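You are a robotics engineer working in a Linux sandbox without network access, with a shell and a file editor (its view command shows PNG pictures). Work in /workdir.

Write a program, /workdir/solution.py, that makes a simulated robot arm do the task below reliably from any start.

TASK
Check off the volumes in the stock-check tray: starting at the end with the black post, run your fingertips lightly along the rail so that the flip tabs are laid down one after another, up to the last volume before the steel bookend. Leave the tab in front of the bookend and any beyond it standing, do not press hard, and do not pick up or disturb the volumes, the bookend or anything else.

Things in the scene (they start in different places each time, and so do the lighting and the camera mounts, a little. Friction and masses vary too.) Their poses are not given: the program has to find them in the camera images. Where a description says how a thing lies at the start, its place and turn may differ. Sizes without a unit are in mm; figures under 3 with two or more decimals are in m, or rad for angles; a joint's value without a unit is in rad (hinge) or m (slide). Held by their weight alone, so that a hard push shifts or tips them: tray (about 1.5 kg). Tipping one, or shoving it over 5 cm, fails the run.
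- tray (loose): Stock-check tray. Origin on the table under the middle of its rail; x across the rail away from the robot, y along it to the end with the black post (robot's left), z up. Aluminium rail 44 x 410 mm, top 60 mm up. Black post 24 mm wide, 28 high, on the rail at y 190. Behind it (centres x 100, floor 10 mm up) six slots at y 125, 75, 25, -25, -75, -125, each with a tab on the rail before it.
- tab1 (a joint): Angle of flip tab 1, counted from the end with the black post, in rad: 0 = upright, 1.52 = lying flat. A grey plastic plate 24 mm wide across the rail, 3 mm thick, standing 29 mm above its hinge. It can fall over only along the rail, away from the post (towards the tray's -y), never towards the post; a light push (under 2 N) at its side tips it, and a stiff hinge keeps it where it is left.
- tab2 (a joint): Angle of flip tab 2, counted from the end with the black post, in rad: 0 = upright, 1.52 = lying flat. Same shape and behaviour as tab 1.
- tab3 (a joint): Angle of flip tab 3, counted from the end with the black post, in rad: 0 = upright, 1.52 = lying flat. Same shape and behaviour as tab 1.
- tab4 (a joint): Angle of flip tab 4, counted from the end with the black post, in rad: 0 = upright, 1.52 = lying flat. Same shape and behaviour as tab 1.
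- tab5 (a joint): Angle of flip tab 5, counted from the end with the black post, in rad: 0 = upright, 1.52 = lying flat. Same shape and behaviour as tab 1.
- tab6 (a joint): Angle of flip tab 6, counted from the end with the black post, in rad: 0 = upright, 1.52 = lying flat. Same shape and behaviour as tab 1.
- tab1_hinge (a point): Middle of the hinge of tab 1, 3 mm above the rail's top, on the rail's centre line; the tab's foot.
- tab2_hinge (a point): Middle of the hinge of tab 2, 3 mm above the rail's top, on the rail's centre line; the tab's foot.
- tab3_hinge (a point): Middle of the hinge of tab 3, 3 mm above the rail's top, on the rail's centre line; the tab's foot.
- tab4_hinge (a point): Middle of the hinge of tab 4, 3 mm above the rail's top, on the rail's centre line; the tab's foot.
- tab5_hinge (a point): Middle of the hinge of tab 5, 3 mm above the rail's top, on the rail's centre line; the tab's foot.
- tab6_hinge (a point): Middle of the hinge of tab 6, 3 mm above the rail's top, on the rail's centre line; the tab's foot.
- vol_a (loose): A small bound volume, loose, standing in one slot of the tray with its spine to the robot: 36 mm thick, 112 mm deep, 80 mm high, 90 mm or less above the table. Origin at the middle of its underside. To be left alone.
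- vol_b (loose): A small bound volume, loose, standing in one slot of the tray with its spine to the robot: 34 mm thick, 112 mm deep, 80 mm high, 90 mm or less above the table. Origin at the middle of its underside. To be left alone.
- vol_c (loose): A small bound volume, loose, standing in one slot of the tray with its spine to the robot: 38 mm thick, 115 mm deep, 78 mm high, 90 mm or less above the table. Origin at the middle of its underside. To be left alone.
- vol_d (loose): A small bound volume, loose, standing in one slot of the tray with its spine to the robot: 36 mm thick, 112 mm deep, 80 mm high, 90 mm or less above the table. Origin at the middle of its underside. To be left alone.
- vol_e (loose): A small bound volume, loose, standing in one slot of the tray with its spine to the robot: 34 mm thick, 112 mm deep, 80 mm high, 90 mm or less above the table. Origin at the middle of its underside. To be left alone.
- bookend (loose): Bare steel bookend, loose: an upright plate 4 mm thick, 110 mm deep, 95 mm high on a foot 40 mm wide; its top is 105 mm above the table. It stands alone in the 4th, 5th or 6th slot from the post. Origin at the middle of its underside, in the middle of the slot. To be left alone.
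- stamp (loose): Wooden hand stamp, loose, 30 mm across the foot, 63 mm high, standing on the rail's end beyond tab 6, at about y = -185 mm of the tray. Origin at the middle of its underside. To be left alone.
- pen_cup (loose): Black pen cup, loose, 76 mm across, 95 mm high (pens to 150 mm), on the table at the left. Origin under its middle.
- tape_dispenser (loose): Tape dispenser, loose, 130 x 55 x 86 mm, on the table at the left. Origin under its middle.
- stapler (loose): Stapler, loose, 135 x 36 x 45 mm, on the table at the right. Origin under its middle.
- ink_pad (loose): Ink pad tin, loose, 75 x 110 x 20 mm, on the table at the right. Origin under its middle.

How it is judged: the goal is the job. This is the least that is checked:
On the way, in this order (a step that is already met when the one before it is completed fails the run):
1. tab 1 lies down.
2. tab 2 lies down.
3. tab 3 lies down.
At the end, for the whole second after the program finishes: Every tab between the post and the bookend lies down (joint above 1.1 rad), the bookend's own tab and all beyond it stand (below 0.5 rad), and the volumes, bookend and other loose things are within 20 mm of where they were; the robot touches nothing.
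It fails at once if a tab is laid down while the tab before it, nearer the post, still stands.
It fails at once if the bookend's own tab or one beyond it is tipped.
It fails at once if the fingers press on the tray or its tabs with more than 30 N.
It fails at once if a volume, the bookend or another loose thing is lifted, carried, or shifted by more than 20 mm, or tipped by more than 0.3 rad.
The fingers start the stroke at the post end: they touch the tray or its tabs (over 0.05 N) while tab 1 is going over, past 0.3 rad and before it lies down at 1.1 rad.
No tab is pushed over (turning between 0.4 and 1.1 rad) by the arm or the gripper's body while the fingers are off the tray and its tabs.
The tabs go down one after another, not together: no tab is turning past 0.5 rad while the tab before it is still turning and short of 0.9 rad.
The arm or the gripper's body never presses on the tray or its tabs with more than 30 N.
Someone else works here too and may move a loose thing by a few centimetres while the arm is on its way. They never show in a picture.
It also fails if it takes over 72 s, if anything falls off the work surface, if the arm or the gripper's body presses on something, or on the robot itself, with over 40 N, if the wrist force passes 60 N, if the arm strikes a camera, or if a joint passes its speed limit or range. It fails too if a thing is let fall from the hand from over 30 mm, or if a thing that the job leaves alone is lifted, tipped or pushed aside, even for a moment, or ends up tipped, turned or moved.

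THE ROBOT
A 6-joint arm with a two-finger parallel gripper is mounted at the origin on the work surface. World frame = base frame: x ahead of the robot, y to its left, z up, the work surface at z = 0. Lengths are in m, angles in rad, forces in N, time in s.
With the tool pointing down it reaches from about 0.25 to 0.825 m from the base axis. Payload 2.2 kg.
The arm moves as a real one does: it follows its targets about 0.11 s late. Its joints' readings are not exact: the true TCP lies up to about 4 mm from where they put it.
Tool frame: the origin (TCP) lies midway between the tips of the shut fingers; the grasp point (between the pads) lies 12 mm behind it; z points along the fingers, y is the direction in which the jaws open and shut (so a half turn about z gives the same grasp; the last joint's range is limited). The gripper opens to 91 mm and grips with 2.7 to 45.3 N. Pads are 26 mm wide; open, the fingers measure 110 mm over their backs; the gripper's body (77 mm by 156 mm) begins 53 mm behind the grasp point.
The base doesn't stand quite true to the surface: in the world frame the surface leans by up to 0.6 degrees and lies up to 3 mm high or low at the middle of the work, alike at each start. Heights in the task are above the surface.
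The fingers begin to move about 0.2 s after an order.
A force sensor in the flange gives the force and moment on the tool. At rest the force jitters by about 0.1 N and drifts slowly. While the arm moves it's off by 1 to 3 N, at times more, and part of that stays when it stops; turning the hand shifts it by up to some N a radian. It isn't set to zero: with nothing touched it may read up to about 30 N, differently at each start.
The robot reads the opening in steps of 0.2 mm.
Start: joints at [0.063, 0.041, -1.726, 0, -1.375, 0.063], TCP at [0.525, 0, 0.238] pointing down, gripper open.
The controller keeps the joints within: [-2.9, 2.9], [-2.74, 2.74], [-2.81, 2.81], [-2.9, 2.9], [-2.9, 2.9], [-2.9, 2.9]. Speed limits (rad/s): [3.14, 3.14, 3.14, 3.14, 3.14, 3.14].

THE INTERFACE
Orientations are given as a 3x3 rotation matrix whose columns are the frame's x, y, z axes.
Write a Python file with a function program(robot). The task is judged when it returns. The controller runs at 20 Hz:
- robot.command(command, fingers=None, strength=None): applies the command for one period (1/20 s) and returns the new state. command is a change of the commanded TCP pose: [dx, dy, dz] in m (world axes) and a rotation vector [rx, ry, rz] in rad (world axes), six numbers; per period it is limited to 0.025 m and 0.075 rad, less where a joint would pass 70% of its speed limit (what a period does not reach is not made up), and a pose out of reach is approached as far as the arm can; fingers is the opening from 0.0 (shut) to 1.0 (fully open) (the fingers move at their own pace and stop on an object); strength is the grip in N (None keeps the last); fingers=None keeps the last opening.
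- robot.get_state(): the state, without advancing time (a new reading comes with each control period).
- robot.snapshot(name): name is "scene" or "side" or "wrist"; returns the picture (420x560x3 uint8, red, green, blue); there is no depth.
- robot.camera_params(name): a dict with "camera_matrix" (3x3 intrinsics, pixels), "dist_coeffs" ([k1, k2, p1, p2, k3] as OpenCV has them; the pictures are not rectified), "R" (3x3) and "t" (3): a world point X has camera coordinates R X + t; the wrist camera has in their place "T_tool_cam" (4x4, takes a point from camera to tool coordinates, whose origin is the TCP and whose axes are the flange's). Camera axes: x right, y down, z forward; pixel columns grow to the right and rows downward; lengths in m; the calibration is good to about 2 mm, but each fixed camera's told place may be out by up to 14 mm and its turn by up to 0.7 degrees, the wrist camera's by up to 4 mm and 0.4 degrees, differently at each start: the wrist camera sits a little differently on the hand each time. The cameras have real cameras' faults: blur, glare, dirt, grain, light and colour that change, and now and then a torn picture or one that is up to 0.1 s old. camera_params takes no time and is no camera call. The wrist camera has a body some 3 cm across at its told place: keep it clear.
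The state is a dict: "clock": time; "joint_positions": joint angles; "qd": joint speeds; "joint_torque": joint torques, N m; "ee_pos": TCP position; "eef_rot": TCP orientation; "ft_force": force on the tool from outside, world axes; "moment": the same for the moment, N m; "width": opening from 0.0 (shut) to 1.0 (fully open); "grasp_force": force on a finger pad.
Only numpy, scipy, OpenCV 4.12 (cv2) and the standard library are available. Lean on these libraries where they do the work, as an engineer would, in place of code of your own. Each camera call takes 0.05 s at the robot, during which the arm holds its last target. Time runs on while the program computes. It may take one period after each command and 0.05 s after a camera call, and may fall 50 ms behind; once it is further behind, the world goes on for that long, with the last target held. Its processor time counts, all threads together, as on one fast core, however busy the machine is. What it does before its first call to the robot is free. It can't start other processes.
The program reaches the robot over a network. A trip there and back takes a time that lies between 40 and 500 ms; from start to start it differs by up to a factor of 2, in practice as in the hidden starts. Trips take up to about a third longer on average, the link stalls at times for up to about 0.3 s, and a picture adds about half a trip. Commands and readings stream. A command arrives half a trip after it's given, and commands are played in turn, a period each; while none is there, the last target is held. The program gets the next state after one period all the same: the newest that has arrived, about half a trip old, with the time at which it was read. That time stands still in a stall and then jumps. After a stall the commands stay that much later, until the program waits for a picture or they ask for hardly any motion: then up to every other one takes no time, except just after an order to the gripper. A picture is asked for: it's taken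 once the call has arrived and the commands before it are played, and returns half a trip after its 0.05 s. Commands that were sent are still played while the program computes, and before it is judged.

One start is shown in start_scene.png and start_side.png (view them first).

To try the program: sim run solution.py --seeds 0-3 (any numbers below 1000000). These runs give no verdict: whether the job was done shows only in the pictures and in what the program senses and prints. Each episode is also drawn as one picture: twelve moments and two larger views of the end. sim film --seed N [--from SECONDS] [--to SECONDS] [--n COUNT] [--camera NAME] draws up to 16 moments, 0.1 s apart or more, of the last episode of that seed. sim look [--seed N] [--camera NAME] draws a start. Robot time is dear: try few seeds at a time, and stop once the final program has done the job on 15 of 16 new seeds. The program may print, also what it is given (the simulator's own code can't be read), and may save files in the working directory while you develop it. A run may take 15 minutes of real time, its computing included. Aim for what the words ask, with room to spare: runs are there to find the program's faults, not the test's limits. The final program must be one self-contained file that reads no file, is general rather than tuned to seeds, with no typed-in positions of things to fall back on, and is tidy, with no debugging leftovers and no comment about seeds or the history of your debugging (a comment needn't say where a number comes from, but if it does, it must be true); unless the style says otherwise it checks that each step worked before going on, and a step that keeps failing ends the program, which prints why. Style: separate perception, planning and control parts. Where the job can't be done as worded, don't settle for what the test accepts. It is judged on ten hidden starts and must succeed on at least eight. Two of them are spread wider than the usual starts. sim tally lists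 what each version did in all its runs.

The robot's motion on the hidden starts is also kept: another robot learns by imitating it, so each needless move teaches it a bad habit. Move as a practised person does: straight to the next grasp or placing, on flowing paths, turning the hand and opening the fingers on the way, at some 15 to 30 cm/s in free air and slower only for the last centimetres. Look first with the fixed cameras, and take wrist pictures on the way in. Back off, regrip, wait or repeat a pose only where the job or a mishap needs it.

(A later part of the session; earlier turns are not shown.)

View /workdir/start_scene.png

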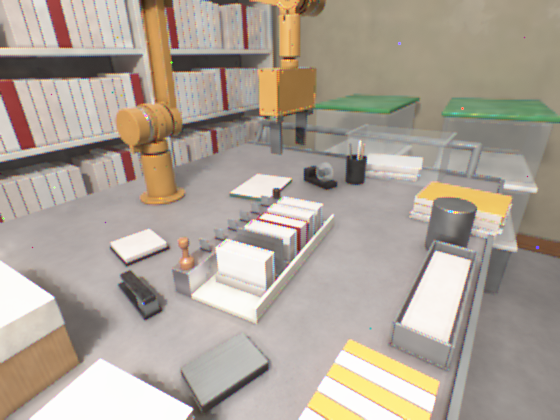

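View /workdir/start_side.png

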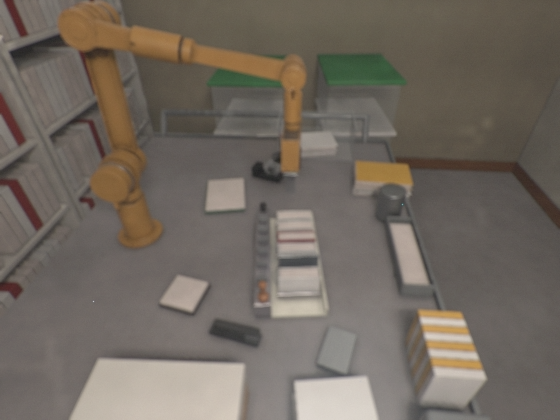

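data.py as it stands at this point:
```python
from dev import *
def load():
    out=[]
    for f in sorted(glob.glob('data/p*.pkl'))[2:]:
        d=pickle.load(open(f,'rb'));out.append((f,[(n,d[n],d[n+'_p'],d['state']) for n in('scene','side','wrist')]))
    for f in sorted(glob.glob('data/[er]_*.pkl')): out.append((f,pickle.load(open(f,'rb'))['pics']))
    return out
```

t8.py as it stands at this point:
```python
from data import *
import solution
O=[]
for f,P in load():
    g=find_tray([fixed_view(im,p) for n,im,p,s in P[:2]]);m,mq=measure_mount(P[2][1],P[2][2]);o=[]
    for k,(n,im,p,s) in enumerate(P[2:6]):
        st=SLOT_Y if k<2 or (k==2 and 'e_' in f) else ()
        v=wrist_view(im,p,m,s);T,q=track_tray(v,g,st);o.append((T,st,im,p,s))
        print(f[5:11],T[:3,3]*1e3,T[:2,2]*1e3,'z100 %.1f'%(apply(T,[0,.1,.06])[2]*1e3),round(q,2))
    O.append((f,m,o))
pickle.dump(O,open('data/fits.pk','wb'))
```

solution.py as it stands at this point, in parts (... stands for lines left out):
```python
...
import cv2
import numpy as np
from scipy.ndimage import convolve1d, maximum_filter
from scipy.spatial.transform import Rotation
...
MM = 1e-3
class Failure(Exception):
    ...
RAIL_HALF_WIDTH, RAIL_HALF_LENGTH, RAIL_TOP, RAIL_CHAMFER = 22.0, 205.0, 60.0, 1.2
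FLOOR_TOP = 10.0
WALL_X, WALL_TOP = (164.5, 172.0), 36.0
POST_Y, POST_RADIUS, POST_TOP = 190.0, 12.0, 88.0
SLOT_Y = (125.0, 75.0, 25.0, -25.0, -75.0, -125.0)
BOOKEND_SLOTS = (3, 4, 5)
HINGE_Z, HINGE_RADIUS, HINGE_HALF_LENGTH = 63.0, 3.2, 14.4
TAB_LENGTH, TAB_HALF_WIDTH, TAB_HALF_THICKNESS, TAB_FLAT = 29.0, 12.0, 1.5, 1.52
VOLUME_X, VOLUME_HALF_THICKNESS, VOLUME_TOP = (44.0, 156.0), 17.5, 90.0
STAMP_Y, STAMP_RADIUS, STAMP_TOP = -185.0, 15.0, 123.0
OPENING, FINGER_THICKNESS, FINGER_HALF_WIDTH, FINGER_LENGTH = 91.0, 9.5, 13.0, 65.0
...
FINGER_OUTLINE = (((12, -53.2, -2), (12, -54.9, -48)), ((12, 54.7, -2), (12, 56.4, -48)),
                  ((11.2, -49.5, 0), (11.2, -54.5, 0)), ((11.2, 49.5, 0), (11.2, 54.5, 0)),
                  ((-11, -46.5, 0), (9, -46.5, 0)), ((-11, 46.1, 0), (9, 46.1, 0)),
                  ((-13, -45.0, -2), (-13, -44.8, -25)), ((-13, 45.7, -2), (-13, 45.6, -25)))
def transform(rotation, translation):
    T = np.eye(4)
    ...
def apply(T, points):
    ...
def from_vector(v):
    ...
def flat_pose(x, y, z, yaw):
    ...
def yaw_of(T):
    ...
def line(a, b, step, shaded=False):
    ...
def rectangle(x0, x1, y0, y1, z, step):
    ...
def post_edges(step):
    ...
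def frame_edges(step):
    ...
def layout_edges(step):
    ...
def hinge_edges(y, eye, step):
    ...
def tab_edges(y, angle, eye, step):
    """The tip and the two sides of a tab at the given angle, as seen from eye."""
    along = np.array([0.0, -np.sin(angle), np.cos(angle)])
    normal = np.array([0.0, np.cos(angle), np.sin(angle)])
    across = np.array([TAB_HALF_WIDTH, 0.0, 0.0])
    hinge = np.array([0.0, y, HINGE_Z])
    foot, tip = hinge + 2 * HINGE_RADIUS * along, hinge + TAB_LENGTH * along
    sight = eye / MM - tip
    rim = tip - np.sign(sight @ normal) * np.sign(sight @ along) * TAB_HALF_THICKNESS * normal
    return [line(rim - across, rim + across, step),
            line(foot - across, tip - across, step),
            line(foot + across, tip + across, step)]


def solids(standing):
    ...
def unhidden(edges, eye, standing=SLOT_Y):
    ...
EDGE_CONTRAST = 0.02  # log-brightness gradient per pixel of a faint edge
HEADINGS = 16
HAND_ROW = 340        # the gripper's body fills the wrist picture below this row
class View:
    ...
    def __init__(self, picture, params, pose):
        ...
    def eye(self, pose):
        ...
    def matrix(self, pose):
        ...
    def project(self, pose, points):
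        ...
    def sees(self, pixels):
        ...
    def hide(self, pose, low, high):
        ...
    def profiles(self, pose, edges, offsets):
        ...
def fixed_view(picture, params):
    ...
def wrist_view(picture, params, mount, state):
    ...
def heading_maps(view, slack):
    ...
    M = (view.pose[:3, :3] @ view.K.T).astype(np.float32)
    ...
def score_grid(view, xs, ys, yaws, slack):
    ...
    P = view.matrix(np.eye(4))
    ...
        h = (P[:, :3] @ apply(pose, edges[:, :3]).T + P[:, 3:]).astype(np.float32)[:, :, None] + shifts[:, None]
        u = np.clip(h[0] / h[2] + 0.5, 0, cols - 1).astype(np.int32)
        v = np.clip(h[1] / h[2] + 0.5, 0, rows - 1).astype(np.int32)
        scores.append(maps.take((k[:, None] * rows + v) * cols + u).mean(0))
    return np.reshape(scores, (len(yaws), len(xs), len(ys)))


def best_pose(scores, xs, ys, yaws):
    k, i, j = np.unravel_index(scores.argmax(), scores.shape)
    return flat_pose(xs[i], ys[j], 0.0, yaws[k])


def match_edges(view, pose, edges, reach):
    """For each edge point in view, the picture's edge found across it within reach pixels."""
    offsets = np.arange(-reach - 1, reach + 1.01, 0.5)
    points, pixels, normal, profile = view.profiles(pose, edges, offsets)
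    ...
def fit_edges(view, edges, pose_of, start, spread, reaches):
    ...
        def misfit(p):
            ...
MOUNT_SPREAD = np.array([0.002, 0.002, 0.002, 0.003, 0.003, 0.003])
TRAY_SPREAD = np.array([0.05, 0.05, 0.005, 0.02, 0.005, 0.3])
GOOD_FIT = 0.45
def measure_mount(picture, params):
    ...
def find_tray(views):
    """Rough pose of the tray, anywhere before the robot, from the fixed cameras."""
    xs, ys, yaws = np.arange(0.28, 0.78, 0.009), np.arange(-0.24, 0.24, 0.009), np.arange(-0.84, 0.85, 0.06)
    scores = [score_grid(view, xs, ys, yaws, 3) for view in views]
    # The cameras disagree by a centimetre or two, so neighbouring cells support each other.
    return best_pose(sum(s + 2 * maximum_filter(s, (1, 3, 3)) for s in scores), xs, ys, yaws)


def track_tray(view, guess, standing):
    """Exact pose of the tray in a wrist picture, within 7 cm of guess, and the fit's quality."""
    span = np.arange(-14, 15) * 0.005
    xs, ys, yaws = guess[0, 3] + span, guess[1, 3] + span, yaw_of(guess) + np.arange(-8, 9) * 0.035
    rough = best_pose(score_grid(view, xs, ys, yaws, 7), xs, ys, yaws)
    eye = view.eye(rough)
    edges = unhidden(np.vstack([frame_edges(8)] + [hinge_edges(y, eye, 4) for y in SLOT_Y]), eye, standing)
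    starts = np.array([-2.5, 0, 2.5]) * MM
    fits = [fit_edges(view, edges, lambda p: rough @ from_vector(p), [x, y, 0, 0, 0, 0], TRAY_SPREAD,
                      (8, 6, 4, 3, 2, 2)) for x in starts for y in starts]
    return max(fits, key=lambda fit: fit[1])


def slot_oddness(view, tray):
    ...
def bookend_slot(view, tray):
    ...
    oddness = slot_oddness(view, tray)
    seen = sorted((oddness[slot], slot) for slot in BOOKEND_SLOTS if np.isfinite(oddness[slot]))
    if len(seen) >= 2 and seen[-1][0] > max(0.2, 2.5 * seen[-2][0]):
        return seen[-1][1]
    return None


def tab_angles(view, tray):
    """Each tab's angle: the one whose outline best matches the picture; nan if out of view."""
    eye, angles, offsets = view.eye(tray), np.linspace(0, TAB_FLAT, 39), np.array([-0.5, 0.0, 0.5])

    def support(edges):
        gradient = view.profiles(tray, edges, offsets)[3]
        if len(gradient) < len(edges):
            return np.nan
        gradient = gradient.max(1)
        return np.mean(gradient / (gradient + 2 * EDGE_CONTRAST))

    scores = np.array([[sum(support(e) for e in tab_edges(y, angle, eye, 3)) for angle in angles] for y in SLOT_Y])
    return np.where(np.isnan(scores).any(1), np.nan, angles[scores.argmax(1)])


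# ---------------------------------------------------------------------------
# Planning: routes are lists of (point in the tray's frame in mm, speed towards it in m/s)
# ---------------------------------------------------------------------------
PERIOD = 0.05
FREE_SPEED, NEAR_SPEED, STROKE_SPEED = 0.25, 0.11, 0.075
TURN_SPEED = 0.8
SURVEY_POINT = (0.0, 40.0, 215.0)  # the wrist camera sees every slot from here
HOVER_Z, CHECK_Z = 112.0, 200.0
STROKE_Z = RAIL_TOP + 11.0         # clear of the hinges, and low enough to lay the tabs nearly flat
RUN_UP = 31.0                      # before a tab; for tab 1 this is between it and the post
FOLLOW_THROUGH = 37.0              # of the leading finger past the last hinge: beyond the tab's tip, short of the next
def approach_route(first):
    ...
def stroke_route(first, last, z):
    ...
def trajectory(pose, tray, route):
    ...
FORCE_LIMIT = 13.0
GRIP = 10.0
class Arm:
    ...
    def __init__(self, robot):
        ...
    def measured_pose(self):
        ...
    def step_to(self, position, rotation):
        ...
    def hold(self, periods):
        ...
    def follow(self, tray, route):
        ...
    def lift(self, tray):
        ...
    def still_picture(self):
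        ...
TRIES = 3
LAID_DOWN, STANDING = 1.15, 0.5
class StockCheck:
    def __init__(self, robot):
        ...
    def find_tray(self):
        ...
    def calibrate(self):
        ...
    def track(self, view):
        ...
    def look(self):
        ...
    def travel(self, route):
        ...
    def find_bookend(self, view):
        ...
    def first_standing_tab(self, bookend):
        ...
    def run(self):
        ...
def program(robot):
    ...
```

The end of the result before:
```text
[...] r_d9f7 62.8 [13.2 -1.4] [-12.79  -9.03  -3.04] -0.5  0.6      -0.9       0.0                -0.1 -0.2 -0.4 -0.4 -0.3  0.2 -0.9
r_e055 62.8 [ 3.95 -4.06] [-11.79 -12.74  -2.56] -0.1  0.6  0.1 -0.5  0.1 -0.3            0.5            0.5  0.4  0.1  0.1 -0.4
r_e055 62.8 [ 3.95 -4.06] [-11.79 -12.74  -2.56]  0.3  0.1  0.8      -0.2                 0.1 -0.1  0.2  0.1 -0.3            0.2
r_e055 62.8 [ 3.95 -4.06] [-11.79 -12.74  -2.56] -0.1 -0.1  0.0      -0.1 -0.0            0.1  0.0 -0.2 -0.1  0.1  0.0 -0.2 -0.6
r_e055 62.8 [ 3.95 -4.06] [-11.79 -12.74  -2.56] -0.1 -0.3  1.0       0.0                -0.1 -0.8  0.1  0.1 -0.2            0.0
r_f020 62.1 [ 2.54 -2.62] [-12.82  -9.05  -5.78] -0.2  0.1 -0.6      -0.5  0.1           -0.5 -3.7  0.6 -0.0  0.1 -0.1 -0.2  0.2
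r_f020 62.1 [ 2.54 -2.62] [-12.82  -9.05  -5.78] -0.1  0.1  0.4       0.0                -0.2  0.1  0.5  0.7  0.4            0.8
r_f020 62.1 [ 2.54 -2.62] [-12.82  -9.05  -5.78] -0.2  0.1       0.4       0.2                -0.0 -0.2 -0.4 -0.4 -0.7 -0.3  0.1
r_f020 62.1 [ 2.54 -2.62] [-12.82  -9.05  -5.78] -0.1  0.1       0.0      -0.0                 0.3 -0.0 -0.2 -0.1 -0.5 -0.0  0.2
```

```bash
cd /workdir; python3 - <<'E'
s=open('solution.py').read()
def rep(a,b):
    global s
    assert a in s,a
    s=s.replace(a,b)
rep('''    starts = np.array([-2.5, 0, 2.5]) * MM
    fits = [fit_edges(view, edges, lambda p: rough @ from_vector(p), [x, y, 0, 0, 0, 0], TRAY_SPREAD,
                      (8, 6, 4, 3, 2, 2)) for x in starts for y in starts]
    return max(fits, key=lambda fit: fit[1])
''','''
    def best_fit(origin, starts, reaches):
        fits = [fit_edges(view, edges, lambda p: origin @ from_vector(p), start, TRAY_SPREAD, reaches)
                for start in starts]
        return max(fits, key=lambda fit: fit[1])

    steps = (-2.5 * MM, 0.0, 2.5 * MM)
    pose, _ = best_fit(rough, [(x, y, 0, 0, 0, 0) for x in steps for y in steps], (8, 6, 4, 3))
    return best_fit(flat_pose(*pose[:2, 3], 0.0, yaw_of(pose)),
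                    [(0, 0, z, roll, 0, 0) for z in steps for roll in (-0.015, 0.0, 0.015)], (6, 4, 3, 2, 2))


def level_at(tray, y):
    """The tray's pose made level, keeping the rail's point at y (mm) in place.

    One picture tells the height of what is close far better than it tells a slight lean.
    """
    point = np.array([0.0, y, RAIL_TOP]) * MM
    level = flat_pose(0.0, 0.0, 0.0, yaw_of(tray))
    level[:3, 3] = apply(tray, point) - apply(level, point)
    return level
''')
rep('''    return [line(rim - across, rim + across, step),
            line(foot - across, tip - across, step),
            line(foot + across, tip + across, step)]''','''    return np.vstack([line(rim - across, rim + across, step),
                      line(foot - across, tip - across, step),
                      line(foot + across, tip + across, step)])''')
a=s.index("def tab_angles");b=s.index("# ------",a)
s=s[:a]+'''def tab_angles(view, tray):
    """Each tab's angle: the one whose outline best matches the picture; nan if it is out of view."""
    eye, angles, offsets = view.eye(tray), np.linspace(0, TAB_FLAT, 39), np.array([-0.5, 0.0, 0.5])

    def evidence(y, angle):
        edges = tab_edges(y, angle, eye, 2)
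        # In front of the hinge, its own dark outline would pass for a tab's.
        behind = eye + (edges[:, :3] - eye) * (eye[2] - HINGE_Z * MM) / (eye[2] - edges[:, 2:3])
        edges = edges[np.abs(behind[:, 1] / MM - y) > HINGE_RADIUS + 1.5]
        gradient = view.profiles(tray, edges, offsets)[3].max(1)
        return np.sum(gradient / (gradient + 2 * EDGE_CONTRAST) - 0.25)

    def in_view(y):
        return view.sees(view.project(tray, tab_edges(y, TAB_FLAT, eye, 8)[:, :3])).all()

    return np.array([max(angles, key=lambda angle: evidence(y, angle)) if in_view(y) else np.nan for y in SLOT_Y])


'''+s[b:]
open('solution.py','w').write(s)
E
cat > t8.py <<'E'
from data import *
import sys
for f,P in load():
    if len(sys.argv)>1 and not any(a in f for a in sys.argv[1:]):continue
    g=find_tray([fixed_view(im,p) for n,im,p,s in P[:2]]);m,mq=measure_mount(P[2][1],P[2][2]);o=[]
    for k,(n,im,p,s) in enumerate(P[2:]):
        if n!='wrist':continue
        st=SLOT_Y if k<2 or (k==2 and 'e_' in f) else ()
        v=wrist_view(im,p,m,s);t=time.time();T,q=track_tray(v,g,st);t1=time.time();a=tab_angles(v,T)
        print(f[5:11],'%3d'%(s['ee_pos'][2]*1e3),T[:3,3]*1e3,T[:2,2]*1e3,'z125 %.1f'%(apply(T,[0,.125,.06])[2]*1e3),round(q,2),a,'%.2f %.2f'%(t1-t,time.time()-t1))
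E
OMP_NUM_THREADS=1 python3 t8.py
```

```text
p02_2e 237 [589.94  13.8    1.55] [  2.02 -10.31] z125 62.9 0.91 [0.2  0.12 0.44 0.24 0.2  0.04] 0.41 0.18
p03_c9 237 [582.41 -10.57   1.39] [  0.03 -13.1 ] z125 63.0 0.82 [0.12 0.04 0.32 0.2  0.16 0.04] 0.56 0.30
p04_83 237 [453.83 -23.7    0.09] [ -4.81 -15.66] z125 62.1 0.84 [0.04 0.84 0.08  nan  nan  nan] 0.61 0.13
p05_d1 237 [548.72  39.64  -1.37] [-1.59  0.45] z125 58.6 0.97 [0.12 0.   0.12 0.2  0.2  0.12] 0.51 0.26
p06_7c 237 [532.76 -93.21  -1.44] [ -1.35 -18.47] z125 60.9 0.85 [0.   0.16 0.16 0.2  0.04 0.  ] 0.47 0.13
p07_27 237 [457.22  35.13   1.61] [ -1.44 -10.9 ] z125 63.0 0.79 [ nan 0.12 0.   0.24  nan  nan] 0.55 0.14
p08_6f 237 [489.93 -30.87   0.7 ] [ -1.72 -10.12] z125 61.9 0.86 [0.48 0.44 0.32 0.16 0.12 0.04] 0.66 0.14
p09_b2 237 [501.06  20.78   1.57] [-4.85 -9.98] z125 62.7 0.92 [ nan 0.08 0.04 0.36 0.16 0.16] 0.33 0.11
p10_52 237 [531.37  35.55   1.05] [ -4.63 -13.8 ] z125 62.8 0.96 [0.08 0.12 0.4  0.16 0.2  0.16] 0.31 0.12
p11_a7 237 [436.65  14.28   1.15] [-2.89 -8.8 ] z125 62.3 0.83 [ nan 0.32 0.16 0.04  nan  nan] 0.37 0.07
e_3668 237 [589.95  13.83   1.57] [  2.   -10.28] z125 62.9 0.91 [0.2  0.12 0.44 0.24 0.2  0.04] 0.37 0.19
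e_3668 112 [589.65  12.5   -0.83] [  1.43 -13.04] z125 60.8 0.84 [0.16 0.16 0.08  nan  nan  nan] 0.28 0.06
e_3668  68 [591.22  12.34   0.57] [  4.32 -10.64] z125 62.0 0.71 [0.16 0.04  nan  nan  nan  nan] 0.26 0.05
e_3668 189 [590.37  12.94   0.82] [ -5.09 -11.6 ] z125 62.1 0.92 [1.28 1.32 1.24 1.32 1.24 0.04] 0.31 0.12
e_7a2b 237 [545.63   2.43   1.34] [ -4.65 -14.2 ] z125 63.2 0.91 [0.2  0.36 0.2  0.2  0.   0.04] 0.33 0.12
e_7a2b 112 [544.63   2.2   -2.01] [ -7.16 -20.49] z125 60.7 0.85 [0.16 0.16 0.08  nan  nan  nan] 0.28 0.06
e_7a2b  66 [543.76   2.34  -1.36] [ -7.22 -28.96] z125 62.3 0.68 [0.16 0.16  nan  nan  nan  nan] 0.26 0.05
e_7a2b 188 [544.8    2.73  -1.16] [ -5.85 -20.71] z125 61.5 0.84 [1.32 1.24 1.36 0.2  0.   0.08] 0.30 0.12
r_a0b2 237 [548.76  39.67  -1.34] [-1.66  0.3 ] z125 58.6 0.97 [0.12 0.   0.12 0.2  0.2  0.08] 0.29 0.12
r_a0b2 112 [548.23  40.3   -0.84] [ -2.08 -22.66] z125 62.0 0.8 [0.2  0.   0.16  nan  nan  nan] 0.27 0.07
r_a0b2 205 [549.38  40.71   1.6 ] [ -7.14 -11.82] z125 63.2 0.9 [1.12 1.12 1.08 1.04 0.2  0.08] 0.35 0.13
r_a0b2 112 [548.12  40.18  -0.83] [ -2.86 -21.04] z125 61.8 0.81 [1.04 1.   0.92  nan  nan  nan] 0.36 0.13
r_a0b2 201 [549.42  40.67   1.46] [ -8.51 -12.2 ] z125 63.1 0.93 [1.32 1.32 1.32 1.24 0.2  0.08] 0.33 0.24
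r_a0b2 115 [549.79  59.49  -1.99] [ -3.21 -19.89] z125 60.5 0.7 [0.88  nan 0.72 0.48 0.08  nan] 0.46 0.15
r_a0b2 199 [549.42  40.68   1.64] [ -7.42 -12.05] z125 63.2 0.88 [1.32 1.4  1.44 1.44 0.2  0.08] 0.35 0.13
r_bb0f 237 [453.84 -23.7    0.08] [ -4.87 -15.69] z125 62.1 0.84 [0.04 0.84 0.08  nan  nan  nan] 0.69 0.15
r_bb0f 114 [452.6  -24.2   -3.47] [ -2.8  -18.84] z125 58.9 0.86 [0.08 0.16 0.    nan  nan  nan] 0.44 0.07
r_bb0f 200 [453.73 -23.44   0.36] [ -3.27 -16.26] z125 62.4 0.9 [1.52 1.52 1.28 1.24 1.28 0.16] 0.45 0.12
r_bb0f 200 [453.89 -23.61   0.19] [ -4.41 -17.06] z125 62.4 0.9 [1.52 1.52 1.28 1.24 1.2  0.12] 0.32 0.13
r_bb0f 200 [453.86 -23.87   0.16] [ -4.65 -15.82] z125 62.2 0.9 [1.48 1.52 1.28 1.28 1.2  0.12] 0.30 0.13
r_cd42 237 [475.94 -33.29   0.24] [ -8.24 -10.48] z125 61.7 0.82 [0.04 1.52 1.52  nan 0.2  0.08] 0.45 0.12
r_cd42 115 [473.03 -33.63  -2.64] [ -5.06 -16.68] z125 59.5 0.75 [0.04 0.16 0.12  nan  nan  nan] 0.33 0.08
r_cd42 198 [475.79 -33.01   0.29] [ -8.65 -10.28] z125 61.8 0.86 [1.28 1.44 1.2  0.16 0.2  0.08] 0.65 0.26
r_cd42 114 [474.04 -33.23  -1.59] [ -6.45 -20.36] z125 61.1 0.78 [1.24 1.36 1.32  nan  nan  nan] 0.54 0.06
r_cd42 199 [475.68 -32.97   0.31] [ -8.98 -10.54] z125 61.8 0.85 [1.36 1.28 1.28 0.16 0.2  0.08] 0.32 0.14
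r_cd42 113 [473.59 -33.55  -2.04] [ -5.5 -17.6] z125 60.2 0.77 [1.44 1.44 1.36  nan  nan  nan] 0.29 0.11
r_cd42 199 [475.85 -32.95   0.39] [ -8.91 -10.25] z125 61.9 0.85 [1.44 1.52 1.52 0.16 0.16 0.08] 0.62 0.31
r_d9f7 237 [457.22  35.15   1.61] [ -1.39 -11.06] z125 63.0 0.79 [ nan 0.12 0.   0.24  nan  nan] 0.63 0.13
r_d9f7 116 [455.73  35.45  -1.43] [ -2.92 -17.58] z125 60.8 0.8 [0.2  0.12 0.    nan  nan  nan] 0.54 0.13
r_d9f7 199 [457.07  35.49   1.2 ] [ -1.71 -11.08] z125 62.6 0.84 [1.52 1.52 1.28 1.16 1.2  0.04] 0.59 0.26
r_d9f7 199 [456.67  35.2    0.83] [ -1.68 -11.16] z125 62.2 0.83 [1.52 1.52 1.28 1.12 1.2  0.04] 0.62 0.31
r_d9f7 199 [456.64  35.18   0.81] [ -1.68 -11.01] z125 62.2 0.83 [1.52 1.52 1.28 1.12 1.2  0.04] 0.65 0.32
r_e055 237 [582.44 -10.65   1.39] [ -0.28 -12.96] z125 63.0 0.8 [0.12 0.04 0.32 0.2  0.16 0.04] 0.59 0.25
r_e055 115 [581.36 -11.42  -1.59] [ -1.84 -20.36] z125 60.9 0.82 [0.4  0.   0.16  nan  nan  nan] 0.55 0.14
r_e055 198 [581.86 -10.84  -0.61] [ -1.82 -23.62] z125 62.3 0.82 [1.36 1.32 1.16 0.   0.16 0.08] 0.48 0.27
r_e055 115 [581.13 -11.41  -1.82] [ -2.34 -22.05] z125 60.9 0.88 [1.28 1.44 1.4   nan  nan  nan] 0.50 0.13
r_e055 199 [581.77 -10.71  -0.66] [ -1.57 -24.07] z125 62.3 0.84 [1.36 1.36 1.2  0.04 0.16 0.08] 0.66 0.25
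r_e055 114 [581.01 -11.55  -1.87] [ -1.1  -20.67] z125 60.7 0.82 [1.4  1.48 1.44  nan  nan  nan] 0.56 0.14
r_e055 198 [586.31 -29.44  -0.76] [ -1.59 -23.05] z125 62.1 0.87 [1.36 1.28 1.08 0.04 0.16 0.08] 0.62 0.28
r_f020 237 [532.71 -93.21  -1.38] [ -1.25 -18.15] z125 60.9 0.85 [0.   0.28 0.2  0.2  0.04 0.  ] 0.54 0.27
r_f020 113 [532.03 -94.12  -2.49] [ -1.78 -17.91] z125 59.7 0.85 [0.04 0.16 0.2   nan  nan  nan] 0.53 0.16
r_f020 199 [533.51 -94.46   0.33] [ -2.07 -13.81] z125 62.1 0.89 [0.48 1.52 1.52 1.36 1.32 0.04] 0.52 0.28
r_f020 199 [533.53 -94.26   0.35] [ -1.98 -14.47] z125 62.2 0.88 [1.32 1.52 1.4  1.32 1.32 0.04] 0.58 0.29
r_f020 199 [533.54 -94.32   0.34] [ -2.48 -13.92] z125 62.1 0.9 [0.48 1.52 1.4  1.28 1.52 0.04] 0.52 0.14
```

```bash
cd /workdir; python3 - <<'E'
s=open('solution.py').read()
def rep(a,b):
    global s
    assert a in s,a
    s=s.replace(a,b)
a=s.index("def track_tray");b=s.index("def level_at")
s=s[:a]+'''def fit_tray(view, rough, standing):
    """Exact pose of the tray from one that is good to a few millimetres.

    Also returns how well each edge across the rail is matched: only those fix the place along it.
    """
    eye = view.eye(rough)
    edges = unhidden(np.vstack([frame_edges(8)] + [hinge_edges(y, eye, 4) for y in SLOT_Y]), eye, standing)

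    def best_fit(origin, starts, reaches):
        fits = [fit_edges(view, edges, lambda p: origin @ from_vector(p), start, TRAY_SPREAD, reaches)
                for start in starts]
        return max(fits, key=lambda fit: fit[1])[0]

    steps = (-2.5 * MM, 0.0, 2.5 * MM)
    pose = best_fit(rough, [(0, y, 0, 0, 0, 0) for y in steps], (10, 8, 6, 4, 3))
    pose = best_fit(flat_pose(*pose[:2, 3], 0.0, yaw_of(pose)),
                    [(0, 0, z, roll, 0, 0) for z in steps for roll in (-0.015, 0.015)], (6, 4, 3, 2, 2))
    points, found, _, weight = match_edges(view, pose, edges[np.abs(edges[:, 3]) > 0.7], 2)
    return pose, weight * (np.linalg.norm(view.project(pose, points) - found, axis=1) < 1.5)


def track_tray(view, guess, standing):
    """Exact pose of the tray in a wrist picture, within 7 cm of guess, and the fit's quality."""
    span = np.arange(-14, 15) * 0.005
    xs, ys, yaws = guess[0, 3] + span, guess[1, 3] + span, yaw_of(guess) + np.arange(-8, 9) * 0.035
    scores = score_grid(view, xs, ys, yaws, 7)
    fits = [fit_tray(view, rough, standing) for rough in best_poses(scores, xs, ys, yaws, 3)]
    if DBG: print('   ',[('%.0f'%(f[0][1,3]*1e3),'%.0f'%np.sum(f[1]-.4),'%.2f'%f[1].mean()) for f in fits],np.sort(scores[scores == maximum_filter(scores, 5)])[::-1][:3].round())
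    pose, matched = max(fits, key=lambda fit: np.sum(fit[1] - 0.4))
    return pose, matched.sum() / max(len(matched), 30)


'''+s[b:]
rep('''def best_pose(scores, xs, ys, yaws):
    k, i, j = np.unravel_index(scores.argmax(), scores.shape)
    return flat_pose(xs[i], ys[j], 0.0, yaws[k])
''','''def best_poses(scores, xs, ys, yaws, count):
    """The poses at the highest separate peaks of a score grid."""
    peaks = np.argwhere(scores == maximum_filter(scores, 5))
    peaks = peaks[np.argsort(-scores[tuple(peaks.T)])[:count]]
    return [flat_pose(xs[i], ys[j], 0.0, yaws[k]) for k, i, j in peaks]
''')
rep("best_pose(sum(s + 2 * maximum_filter(s, (1, 3, 3)) for s in scores), xs, ys, yaws)","best_poses(sum(s + 2 * maximum_filter(s, (1, 3, 3)) for s in scores), xs, ys, yaws, 1)[0]")
rep("    return np.array([max(angles","    if DBG>1:\n        for y in SLOT_Y: print('      ',' '.join('%3.0f'%evidence(y,a) for a in angles))\n    return np.array([max(angles")
rep("MM = 1e-3\n","MM = 1e-3\nDBG=0\n")
open('solution.py','w').write(s)
E
sed -i 's/^import sys/import sys,os,solution;solution.DBG=int(os.environ.get("DBG",0))/' t8.py
DBG=1 OMP_NUM_THREADS=1 python3 t8.py | cut -c1-110; DBG=2 OMP_NUM_THREADS=1 python3 t8.py f020 d9f7 a0b2| grep -B6 -E ' (199|205) '
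```

```text
    [('14', '16', '0.93'), ('63', '6', '0.75'), ('-34', '3', '0.45')] [28. 23. 22.]
p02_2e 237 [589.94  13.8    1.55] [  2.02 -10.32] z125 62.9 0.93 [0.2  0.12 0.44 0.24 0.2  0.04] 1.09 0.29
    [('-11', '22', '0.88'), ('39', '5', '0.62'), ('24', '-1', '0.36')] [35. 25. 22.]
p03_c9 237 [582.41 -10.57   1.39] [  0.03 -13.11] z125 63.0 0.88 [0.12 0.04 0.32 0.2  0.16 0.04] 0.91 0.31
    [('-24', '35', '0.89'), ('25', '-2', '0.37'), ('-72', '-2', '0.37')] [43. 28. 26.]
p04_83 237 [453.83 -23.7    0.09] [ -4.81 -15.66] z125 62.1 0.89 [0.04 0.84 0.08  nan  nan  nan] 0.74 0.14
    [('40', '23', '1.00'), ('-11', '4', '0.46'), ('15', '-15', '0.10')] [32. 26. 25.]
p05_d1 237 [548.72  39.64  -1.37] [-1.58  0.45] z125 58.6 1.0 [0.12 0.   0.12 0.2  0.2  0.12] 0.78 0.31
    [('-93', '32', '0.93'), ('-44', '3', '0.44'), ('-141', '21', '0.75')] [30. 24. 23.]
p06_7c 237 [532.77 -93.2   -1.44] [ -1.35 -18.43] z125 60.9 0.93 [0.   0.16 0.16 0.2  0.04 0.  ] 0.94 0.31
    [('35', '32', '0.99'), ('84', '13', '0.76'), ('-20', '0', '0.41')] [36. 32. 27.]
p07_27 237 [457.21  35.13   1.61] [ -1.44 -10.92] z125 63.0 0.99 [ nan 0.12 0.   0.24  nan  nan] 0.76 0.09
    [('-31', '38', '0.98'), ('18', '1', '0.42'), ('-81', '1', '0.42')] [36. 27. 24.]
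p08_6f 237 [489.94 -30.87   0.69] [ -1.71 -10.12] z125 61.9 0.98 [0.48 0.44 0.32 0.16 0.12 0.04] 1.06 0.32
    [('21', '28', '0.90'), ('-30', '12', '0.57'), ('64', '8', '0.65')] [35. 27. 26.]
p09_b2 237 [501.06  20.78   1.57] [-4.85 -9.99] z125 62.7 0.9 [ nan 0.08 0.04 0.36 0.16 0.16] 1.03 0.32
    [('36', '28', '0.99'), ('-14', '4', '0.46'), ('86', '17', '0.91')] [38. 28. 24.]
p10_52 237 [531.37  35.55   1.05] [ -4.63 -13.81] z125 62.8 0.99 [0.08 0.12 0.4  0.16 0.2  0.16] 0.92 0.29
    [('14', '32', '0.89'), ('-35', '-4', '0.34'), ('63', '-0', '0.40')] [44. 26. 25.]
p11_a7 237 [436.65  14.28   1.15] [-2.9  -8.83] z125 62.3 0.89 [ nan 0.32 0.16 0.04  nan  nan] 0.84 0.14
    [('14', '16', '0.93'), ('63', '6', '0.75'), ('-34', '2', '0.44')] [28. 23. 21.]
e_3668 237 [589.95  13.83   1.57] [  2.01 -10.3 ] z125 62.9 0.93 [0.2  0.12 0.44 0.24 0.2  0.04] 0.46 0.13
    [('12', '26', '0.97'), ('60', '6', '0.53'), ('-38', '16', '0.81')] [21. 13. 12.]
e_3668 112 [589.65  12.5   -0.83] [  1.42 -13.05] z125 60.8 0.97 [0.16 0.16 0.08  nan  nan  nan] 0.78 0.13
    [('13', '19', '0.86'), ('59', '6', '0.56'), ('46', '-11', '0.10')] [13.  8.  8.]
e_3668  68 [591.03  12.6    0.35] [  3.33 -15.8 ] z125 62.4 0.86 [0.16 0.04  nan  nan  nan  nan] 0.49 0.05
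    [('13', '37', '0.92'), ('62', '19', '0.77'), ('-36', '9', '0.54')] [31. 26. 20.]
e_3668 189 [590.37  12.94   0.82] [ -5.09 -11.6 ] z125 62.1 0.92 [1.28 1.32 1.24 1.32 1.24 0.04] 0.87 0.13
    [('2', '29', '0.92'), ('13', '3', '0.44'), ('-45', '2', '0.43')] [40. 24. 23.]
e_7a2b 237 [545.63   2.43   1.34] [ -4.64 -14.19] z125 63.2 0.92 [0.2  0.36 0.2  0.2  0.   0.04] 0.69 0.13
    [('2', '27', '0.97'), ('50', '6', '0.52'), ('-18', '-9', '0.16')] [25. 15. 11.]
e_7a2b 112 [544.63   2.2   -2.01] [ -7.15 -20.47] z125 60.7 0.97 [0.16 0.16 0.08  nan  nan  nan] 0.66 0.07
    [('2', '17', '0.84'), ('64', '-6', '0.09'), ('15', '6', '0.74')] [16.  9.  8.]
e_7a2b  66 [543.77   2.32  -1.49] [ -7.82 -29.42] z125 62.3 0.84 [0.16 0.16  nan  nan  nan  nan] 0.43 0.05
    [('3', '34', '0.95'), ('51', '11', '0.56'), ('-30', '-7', '0.29')] [35. 22. 20.]
e_7a2b 188 [544.8    2.73  -1.16] [ -5.85 -20.71] z125 61.5 0.95 [1.32 1.24 1.36 0.2  0.   0.08] 0.71 0.24
    [('40', '23', '1.00'), ('-8', '-1', '0.38'), ('15', '-15', '0.10')] [32. 26. 25.]
r_a0b2 237 [548.76  39.67  -1.34] [-1.66  0.3 ] z125 58.6 1.0 [0.12 0.   0.12 0.2  0.2  0.08] 0.80 0.13
    [('40', '24', '0.93'), ('88', '7', '0.54'), ('-12', '17', '0.83')] [18. 14. 11.]
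r_a0b2 112 [548.17  40.35  -0.86] [ -2.56 -23.32] z125 62.1 0.93 [0.2  0.   0.16  nan  nan  nan] 0.70 0.15
    [('41', '38', '0.94'), ('90', '11', '0.60'), ('-9', '8', '0.52')] [30. 23. 22.]
r_a0b2 205 [549.38  40.71   1.6 ] [ -7.13 -11.82] z125 63.2 0.94 [1.12 1.12 1.08 1.04 0.2  0.08] 0.83 0.25
    [('40', '23', '0.93'), ('90', '4', '0.48'), ('44', '0', '0.40')] [18. 12. 11.]
r_a0b2 112 [548.12  40.18  -0.83] [ -2.94 -21.04] z125 61.8 0.93 [1.04 1.   0.92  nan  nan  nan] 0.82 0.09
    [('41', '39', '1.00'), ('90', '11', '0.61'), ('-9', '8', '0.51')] [30. 24. 23.]
r_a0b2 201 [549.42  40.68   1.46] [ -8.55 -12.24] z125 63.1 1.0 [1.32 1.32 1.32 1.24 0.2  0.08] 0.88 0.28
    [('43', '2', '0.44'), ('94', '-1', '0.37'), ('89', '13', '0.75')] [20. 20. 19.]
r_a0b2 115 [554.07  89.17   0.4 ] [ -2.77 -10.67] z125 61.8 0.75 [0.   1.28  nan 1.28 1.28 0.2 ] 0.84 0.25
    [('41', '37', '0.98'), ('90', '11', '0.61'), ('-9', '9', '0.53')] [30. 25. 23.]
r_a0b2 199 [549.42  40.68   1.64] [ -7.42 -12.05] z125 63.2 0.98 [1.32 1.4  1.44 1.44 0.2  0.08] 0.90 0.24
    [('-24', '35', '0.89'), ('25', '-2', '0.37'), ('-72', '-2', '0.37')] [43. 28. 26.]
r_bb0f 237 [453.84 -23.7    0.09] [ -4.83 -15.68] z125 62.1 0.89 [0.04 0.84 0.08  nan  nan  nan] 0.79 0.14
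    [('-24', '24', '0.93'), ('-72', '15', '0.77'), ('25', '7', '0.54')] [20. 13. 12.]
r_bb0f 114 [452.6  -24.2   -3.47] [ -2.8  -18.85] z125 58.9 0.93 [0.08 0.16 0.    nan  nan  nan] 0.88 0.15
    [('-24', '30', '0.98'), ('26', '25', '0.94'), ('-73', '12', '0.59')] [26. 21. 19.]
r_bb0f 200 [456.59 -23.56  -0.44] [ -4.31 -23.11] z125 62.5 0.98 [1.32 1.52 1.24 1.24 1.2  0.16] 0.90 0.29
    [('-24', '31', '1.00'), ('26', '25', '0.94'), ('-73', '18', '0.68')] [25. 20. 19.]
r_bb0f 200 [453.89 -23.61   0.19] [ -4.51 -17.05] z125 62.4 1.0 [1.52 1.52 1.28 1.24 1.2  0.12] 0.97 0.28
    [('-24', '31', '1.00'), ('26', '25', '0.95'), ('-73', '19', '0.70')] [25. 20. 19.]
r_bb0f 200 [453.86 -23.87   0.16] [ -4.72 -15.81] z125 62.2 1.0 [1.48 1.52 1.28 1.28 1.2  0.12] 0.89 0.21
    [('-33', '38', '0.93'), ('15', '7', '0.51'), ('-82', '-1', '0.39')] [43. 28. 26.]
r_cd42 237 [475.94 -33.29   0.24] [ -8.24 -10.49] z125 61.7 0.93 [0.04 1.52 1.52  nan 0.2  0.08] 0.80 0.23
    [('-34', '24', '0.93'), ('14', '6', '0.52'), ('-86', '15', '0.77')] [22. 12. 11.]
r_cd42 115 [473.03 -33.63  -2.64] [ -5.   -16.68] z125 59.5 0.93 [0.04 0.16 0.12  nan  nan  nan] 0.85 0.15
    [('-33', '36', '0.92'), ('16', '14', '0.61'), ('-62', '-5', '0.32')] [30. 21. 20.]
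r_cd42 198 [475.79 -33.01   0.28] [ -8.65 -10.28] z125 61.8 0.92 [1.28 1.44 1.2  0.16 0.2  0.08] 0.98 0.29
    [('-34', '26', '0.97'), ('14', '5', '0.49'), ('35', '-18', '0.08')] [19. 10. 10.]
r_cd42 114 [473.64 -33.54  -1.99] [ -5.24 -17.11] z125 60.2 0.97 [1.4  1.4  1.36  nan  nan  nan] 0.86 0.16
    [('-33', '37', '0.93'), ('15', '17', '0.64'), ('-62', '-3', '0.35')] [30. 21. 20.]
r_cd42 199 [475.68 -32.97   0.31] [ -8.97 -10.54] z125 61.8 0.93 [1.36 1.28 1.28 0.16 0.2  0.08] 0.96 0.28
    [('-33', '24', '0.93'), ('35', '-18', '0.07'), ('14', '5', '0.49')] [19. 11. 11.]
r_cd42 113 [474.08 -33.23  -1.49] [ -6.16 -20.24] z125 61.1 0.93 [1.28 1.4  1.36  nan  nan  nan] 0.92 0.15
    [('-33', '37', '0.93'), ('15', '17', '0.64'), ('-64', '-1', '0.38')] [31. 22. 20.]
r_cd42 199 [475.85 -32.95   0.39] [ -8.91 -10.25] z125 61.9 0.93 [1.44 1.52 1.52 0.16 0.16 0.08] 0.98 0.32
    [('35', '32', '0.99'), ('84', '14', '0.78'), ('-20', '0', '0.40')] [36. 32. 27.]
r_d9f7 237 [457.22  35.15   1.61] [ -1.46 -11.06] z125 63.0 0.99 [ nan 0.12 0.   0.24  nan  nan] 0.93 0.15
    [('35', '22', '0.89'), ('39', '-0', '0.39'), ('85', '5', '0.50')] [18. 12. 12.]
r_d9f7 116 [455.73  35.45  -1.43] [ -2.93 -17.59] z125 60.8 0.89 [0.2  0.12 0.    nan  nan  nan] 0.66 0.06
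    [('35', '31', '1.00'), ('-13', '15', '0.64'), ('84', '17', '0.78')] [24. 21. 19.]
r_d9f7 199 [457.07  35.49   1.2 ] [ -1.7  -11.07] z125 62.6 1.0 [1.52 1.52 1.28 1.16 1.2  0.04] 0.52 0.13
    [('35', '31', '1.00'), ('-14', '15', '0.64'), ('81', '20', '0.85')] [25. 21. 20.]
r_d9f7 199 [456.67  35.2    0.83] [ -1.66 -11.16] z125 62.2 1.0 [1.52 1.52 1.28 1.12 1.2  0.04] 0.62 0.26
    [('35', '31', '1.00'), ('-14', '16', '0.64'), ('85', '22', '0.88')] [25. 21. 19.]
r_d9f7 199 [456.64  35.19   0.8 ] [ -1.68 -11.  ] z125 62.2 1.0 [1.52 1.52 1.28 1.12 1.2  0.04] 0.51 0.16
    [('-11', '21', '0.86'), ('39', '5', '0.64'), ('24', '-1', '0.35')] [35. 25. 22.]
r_e055 237 [582.44 -10.65   1.39] [ -0.27 -12.96] z125 63.0 0.86 [0.12 0.04 0.32 0.2  0.16 0.04] 0.88 0.26
    [('-11', '25', '0.95'), ('37', '6', '0.52'), ('-64', '15', '0.77')] [20. 13. 12.]
r_e055 115 [581.36 -11.42  -1.59] [ -1.84 -20.36] z125 60.9 0.95 [0.4  0.   0.16  nan  nan  nan] 0.61 0.08
    [('-11', '25', '0.75'), ('39', '18', '0.69'), ('7', '2', '0.43')] [31. 22. 18.]
r_e055 198 [581.86 -10.84  -0.61] [ -1.82 -23.61] z125 62.3 0.75 [1.36 1.32 1.16 0.   0.16 0.08] 0.91 0.29
    [('-11', '25', '0.95'), ('37', '5', '0.50'), ('-49', '-7', '0.22')] [17. 12. 11.]
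r_e055 115 [581.13 -11.41  -1.79] [ -2.3  -21.87] z125 60.9 0.95 [1.28 1.44 1.4   nan  nan  nan] 0.84 0.12
    [('-11', '27', '0.78'), ('39', '18', '0.70'), ('7', '3', '0.44')] [31. 22. 19.]
r_e055 199 [581.77 -10.71  -0.66] [ -1.58 -24.07] z125 62.3 0.78 [1.36 1.36 1.2  0.04 0.16 0.08] 0.95 0.25
    [('-12', '25', '0.95'), ('37', '5', '0.50'), ('-49', '-6', '0.25')] [17. 12. 12.]
r_e055 114 [581.01 -11.55  -1.87] [ -1.1  -20.66] z125 60.7 0.95 [1.4  1.48 1.44  nan  nan  nan] 0.83 0.14
    [('-29', '30', '0.88'), ('21', '8', '0.51'), ('-80', '8', '0.55')] [32. 20. 19.]
r_e055 198 [586.31 -29.44  -0.76] [ -1.59 -23.06] z125 62.1 0.88 [1.36 1.28 1.08 0.04 0.16 0.08] 0.85 0.14
    [('-94', '34', '0.99'), ('-145', '21', '0.73'), ('-45', '3', '0.44')] [29. 23. 23.]
r_f020 237 [536.25 -93.86  -1.72] [ -0.59 -11.36] z125 59.7 0.99 [0.   0.16 0.12 0.12 0.   0.  ] 0.50 0.14
    [('-94', '25', '0.95'), ('-45', '6', '0.53'), ('-136', '1', '0.41')] [13. 11.  9.]
r_f020 113 [532.04 -94.12  -2.49] [ -1.79 -17.92] z125 59.8 0.95 [0.04 0.16 0.2   nan  nan  nan] 0.44 0.06
    [('-94', '31', '0.99'), ('-44', '24', '0.91'), ('-145', '16', '0.65')] [20. 17. 16.]
r_f020 199 [533.5  -94.46   0.33] [ -1.99 -13.79] z125 62.1 0.99 [0.48 1.52 1.52 1.36 1.32 0.04] 0.60 0.23
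    [('-94', '31', '0.99'), ('-44', '24', '0.91'), ('-92', '-2', '0.36')] [19. 17. 16.]
r_f020 199 [533.53 -94.26   0.35] [ -1.98 -14.45] z125 62.2 0.99 [1.32 1.52 1.4  1.32 1.32 0.04] 0.67 0.14
    [('-94', '31', '0.99'), ('-144', '17', '0.66'), ('-44', '24', '0.92')] [20. 18. 18.]
r_f020 199 [533.54 -94.32   0.34] [ -2.49 -13.92] z125 62.1 0.99 [0.48 1.52 1.4  1.28 1.52 0.04] 0.84 0.28
        -2  -2  -2  -2  -2  -2  -1  -0  -1   0   0   0   0  -1  -2  -1  -1  -0   1   2   2   3   4   6   6   8  14  15  16  16  16  16  13  11  10  10  10  10   9
         3   1   0   1   1   0   0   0   0   0  -2  -1  -1  -0   1   2   3   5   5   5   6   6   7   7  10  14  16  16  17  17  15  13  12  11  11  12  12  12  12
        -0   0   0   0   0   0  -2  -2  -2  -1  -1   0   1   1   2   2   3   3   3   4   5   5   5   6  10  12  12  12  12  12  12  11  10   9   8   6   6   6   6
         0   0  -0  -1  -1  -1  -0   1   2   3   3   3   4   4   4   4   5   5   5   5   7  10  13  15  16  16  16  16  15  15  14  13  13  13  12  12  12  11  11
         0   3   5   6   8   8   7   6   5   5   4   4   2   1   0  -0  -1  -1  -1  -1  -1  -1  -1  -1  -1  -1  -1  -2  -2  -2  -2  -2  -2  -2  -2  -2  -2  -2  -2
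         6   9  11  10   7   6   5   4   4   3   3   3   2   1   1   0  -1  -1  -1  -2  -2  -2  -2  -3  -3  -3  -3  -3  -3  -3  -2  -2  -2  -2  -2  -2  -2  -2  -2
r_a0b2 205 [549.38  40.71   1.6 ] [ -7.13 -11.82] z125 63.2 0.94 [1.12 1.12 1.08 1.04 0.2  0.08] 0.69 0.60
--
        -3  -2  -2  -2  -2  -2  -1  -0  -1   3   0   0   0   0  -1  -2  -2  -1  -0   1   1   2   2   3   4   4   5   6   7   9  13  16  16  17  16  15  15  15  14
        -1  -1   1   2   1   3   0   0   0   0  -1  -2  -2  -1  -0   0   1   2   3   3   4   4   4   5   6   6   6   7   8  10  13  15  16  16  17  17  16  15  15
         2   0   0   0   0   0  -1  -2  -2  -2  -2  -1  -0   0   1   1   1   2   2   2   3   3   4   4   5   5   6   7   9  11  12  13  14  14  14  14  14  14  14
         0   0  -1  -1  -2  -2  -2  -2  -1  -0   0   0   1   1   1   1   2   2   2   3   3   3   4   5   6   7   8   9   9  10  10  10  10  10  10  10  11  11  10
         0   4   6   6   9   9   9   7   6   6   5   3   2   1   1   0  -0  -0  -1  -1  -1  -1  -1  -1  -1  -1  -2  -2  -2  -2  -2  -2  -3  -3  -3  -3  -3  -2  -2
         7  10  11  11   7   6   6   5   5   4   3   3   3   2   2   1   0  -0  -1  -1  -2  -2  -2  -2  -3  -3  -3  -3  -3  -3  -3  -3  -3  -3  -3  -3  -3  -2  -2
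r_a0b2 199 [549.42  40.68   1.64] [ -7.42 -12.05] z125 63.2 0.98 [1.32 1.4  1.44 1.44 0.2  0.08] 0.45 0.24
--
        -0   1   0  -0  -0  -1  -1  -1  -1  -1   2   3   4   0   0   0   0  -1  -2  -2  -1  -1  -0  -0   0   0   0   0  -1   0   4   6   6   7   7   6   5   7   8
         6   3   2   1   0   0   0   1   1   5   0   0   0   0  -1  -1  -2  -2  -1  -0   0   1   1   1   1   1   0   1   2   5   7   7   7   7   6   5   5   7   8
         0  -0   2   3   0   4   0   0   0   0  -0  -1  -2  -1  -0   1   2   2   3   3   3   4   4   4   4   4   4   5   8  10  10  10  11  10   9   8   8   8   9
         1   5   0   0   0   0  -0  -2  -1  -1  -1  -0   0   1   2   3   3   4   4   4   4   4   4   4   4   5   7   8   8   8   8   8   8   8   7   7   6   6   7
         0   0  -1  -1  -1  -1  -1  -0   0   0   1   1   2   2   2   2   2   2   2   2   2   2   3   4   5   5   5   6   6   7   7   7   7   7   7   7   7   6   6
         3   4   2   2   2   0  -1  -2  -2  -2  -3  -3  -3  -3  -4  -4  -5  -5  -5  -5  -5  -5  -5  -5  -5  -4  -4  -4  -4  -4  -4  -4  -4  -4  -4  -4  -4  -5  -5
r_d9f7 199 [457.07  35.49   1.2 ] [ -1.7  -11.07] z125 62.6 1.0 [1.52 1.52 1.28 1.16 1.2  0.04] 0.81 0.44
--
         0  -0  -1  -1  -1  -2  -1  -1  -1  -0   2   2   4   0   0   0   0  -1  -2  -2  -1   0   1   1   1   1   1   1   1   2   5   7   8   8   8   7   6   8   8
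         6   3   2   1   0   0   1   1   1   5   0   0   0   0  -1  -2  -2  -1  -1   0   0   1   1   1   1   1   1   0   1   4   6   7   6   6   6   5   5   7   8
         1   0   3   3   0   5   0   0   0   0  -1  -1  -2  -1  -1   0   1   1   2   2   3   3   3   3   3   3   3   5   8   9  10  10  10  10   9   9   8   8   9
         1   0   0   0   0   0  -0  -1  -1  -2  -1  -1   0   1   1   2   3   3   3   3   3   3   3   3   3   4   6   7   7   7   7   7   7   6   6   5   5   5   5
         0   0  -1  -2  -1  -1  -1   0   1   1   2   2   3   3   2   2   2   2   2   2   2   2   2   4   4   5   5   6   6   7   7   7   7   7   6   6   6   6   6
         4   4   1   1   1   0  -1  -2  -2  -2  -3  -3  -3  -3  -3  -4  -4  -4  -4  -4  -5  -5  -4  -4  -5  -5  -5  -5  -5  -5  -5  -5  -5  -5  -5  -5  -5  -5  -5
r_d9f7 199 [456.67  35.2    0.83] [ -1.66 -11.16] z125 62.2 1.0 [1.52 1.52 1.28 1.12 1.2  0.04] 0.85 0.25
--
         0  -0  -1  -1  -1  -2  -1  -1  -1  -0   2   2   4   0   0   0   0  -1  -2  -2  -1   0   1   1   1   1   1   1   1   2   5   7   7   8   8   7   6   7   8
         6   3   2   1   0   0   1   1   1   5   0   0   0   0  -1  -2  -2  -1  -1  -0   0   1   1   1   1   1   0   0   1   4   6   7   6   6   6   5   5   7   8
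         1   0   3   3   0   5   0   0   0   0  -1  -1  -1  -1  -1   0   1   1   2   3   3   3   3   3   3   3   3   5   8   9  10  10  10  10   9   8   8   8   9
         1   0   0   0   0   0  -0  -1  -1  -2  -1  -0   0   1   2   2   3   3   3   3   3   3   3   3   2   4   6   7   7   7   7   7   6   6   6   6   6   6   5
         0   0  -1  -1  -1  -1  -0   0   1   1   2   2   3   3   3   2   3   2   2   2   2   2   2   4   4   5   5   6   6   7   7   7   7   7   7   6   6   6   6
         4   4   2   1   1   0  -1  -2  -2  -2  -3  -3  -3  -3  -3  -4  -4  -4  -4  -4  -4  -4  -4  -4  -5  -5  -5  -5  -5  -5  -5  -5  -5  -5  -5  -5  -4  -5  -5
r_d9f7 199 [456.64  35.19   0.8 ] [ -1.68 -11.  ] z125 62.2 1.0 [1.52 1.52 1.28 1.12 1.2  0.04] 0.49 0.38
--
        -1  -2  -2  -3  -4  -3  -4  -3  -3  -1   1   2   5   0   0   0   0  -1  -1  -0   0   1   2   2   2   2   1   0   0  -0  -1   1   3   4   4   4   3   2   4
         0   1   0   0  -1  -1   1   1   1   0   0   0   0   0  -1  -2  -2  -1  -0   0   0   1   1   2   2   1   2   2   3   7   8   9   9   8   7   8   9  10  10
         0   1   3   2   0   0   0   0   0   0  -0  -1  -2  -2  -1  -1  -0   1   2   2   2   2   3   3   3   3   3   3   3   5   6   6   6   7   8   8   8   8   8
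         1   0   0   0   0   0  -1  -2  -2  -1  -1  -1  -1  -0   0   1   1   2   2   2   3   3   3   3   4   4   4   4   7   9  10  10  10  10  10  10  10   9   9
         0  -2  -2  -2  -2  -2  -2  -2  -2  -1  -1  -1  -0   0   0   0   1   1   2   2   3   3   3   3   5   7   9  10  11  11  11  11  11  11  11  11  11  11  11
         9  10   9   6   5   5   3   2   1   0  -1  -1  -1  -2  -3  -3  -3  -4  -4  -4  -4  -5  -5  -5  -4  -4  -4  -4  -5  -5  -5  -5  -5  -5  -5  -5  -6  -6  -6
r_f020 199 [533.5  -94.46   0.33] [ -1.99 -13.79] z125 62.1 0.99 [0.48 1.52 1.52 1.36 1.32 0.04] 0.77 0.41
--
        -1  -2  -2  -3  -3  -4  -4  -3  -3  -2   2   2   4   0   0   0   0  -2  -1  -1  -0  -0  -0   1   0   1  -0  -1  -1  -1   1   3   4   5   5   4   3   2   4
         0   0   0   0  -0  -1   1   1   1   0   0   0   0   0  -1  -2  -1  -0   0   0   0   1   1   1   1   1   2   2   3   6   8   8   9   8   7   7   8   9  10
         0   1   2   2   0   0   0   0   0   0  -0  -1  -3  -3  -2  -2  -1   1   1   1   2   2   2   2   3   3   3   3   4   5   6   7   7   7   8   8   8   8   8
         1   0   0   0   0   0  -2  -2  -2  -1  -1  -1  -1  -0   1   1   2   1   1   1   2   3   3   3   3   3   3   5   7   9  10  10  10  10  10  10  10   9   9
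         0  -2  -2  -1  -2  -2  -1  -0  -1   0   1   1   1   1   1   1   1   1   2   2   3   3   3   3   5   8   9  10  11  11  11  11  11  11  11  11  11  11  11
         9  10   9   6   5   5   3   2   1  -0  -1  -1  -2  -2  -3  -3  -3  -4  -4  -5  -5  -5  -5  -5  -5  -5  -5  -5  -5  -5  -5  -5  -5  -5  -5  -5  -6  -6  -6
r_f020 199 [533.53 -94.26   0.35] [ -1.98 -14.45] z125 62.2 0.99 [1.32 1.52 1.4  1.32 1.32 0.04] 0.59 0.53
--
        -2  -2  -3  -3  -4  -4  -3  -3  -3  -2   2   3   5   0   0   0   0  -1  -1  -1  -1  -0   0   1   1   1   0   0  -1  -1  -1   1   3   4   3   3   2   3   4
        -0   0   0   1  -0  -1   1   1   1   0   0   0   0   0  -1  -2  -2  -1  -0  -0  -0   1   1   0   1   1   1   2   4   7   9   9   9   8   7   8   9  10  11
         0   1   3   2   1   0   0   0   0   0  -1  -2  -3  -2  -2  -1   0   1   1   1   1   1   1   1   2   2   2   2   2   4   5   6   6   7   7   7   7   7   7
         1   0   0   0   0   0  -1  -1  -2  -2  -2  -2  -2  -1  -0   0   1   1   2   1   2   2   2   3   3   4   4   5   7   9  10  10  10  10  10  10  10  10   9
         0  -2  -2  -1  -2  -2  -1  -1  -1   0   1   0   1   2   1   2   2   2   2   3   3   3   3   4   6   8   9  10  11  11  11  11  11  11  11  11  11  11  11
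         9  10   9   6   5   5   3   2   1   0  -1  -0  -1  -2  -3  -3  -4  -4  -4  -4  -5  -5  -5  -5  -5  -5  -5  -4  -4  -4  -4  -4  -4  -5  -5  -5  -5  -5  -6
r_f020 199 [533.54 -94.32   0.34] [ -2.49 -13.92] z125 62.1 0.99 [0.48 1.52 1.4  1.28 1.52 0.04] 0.65 0.27
```

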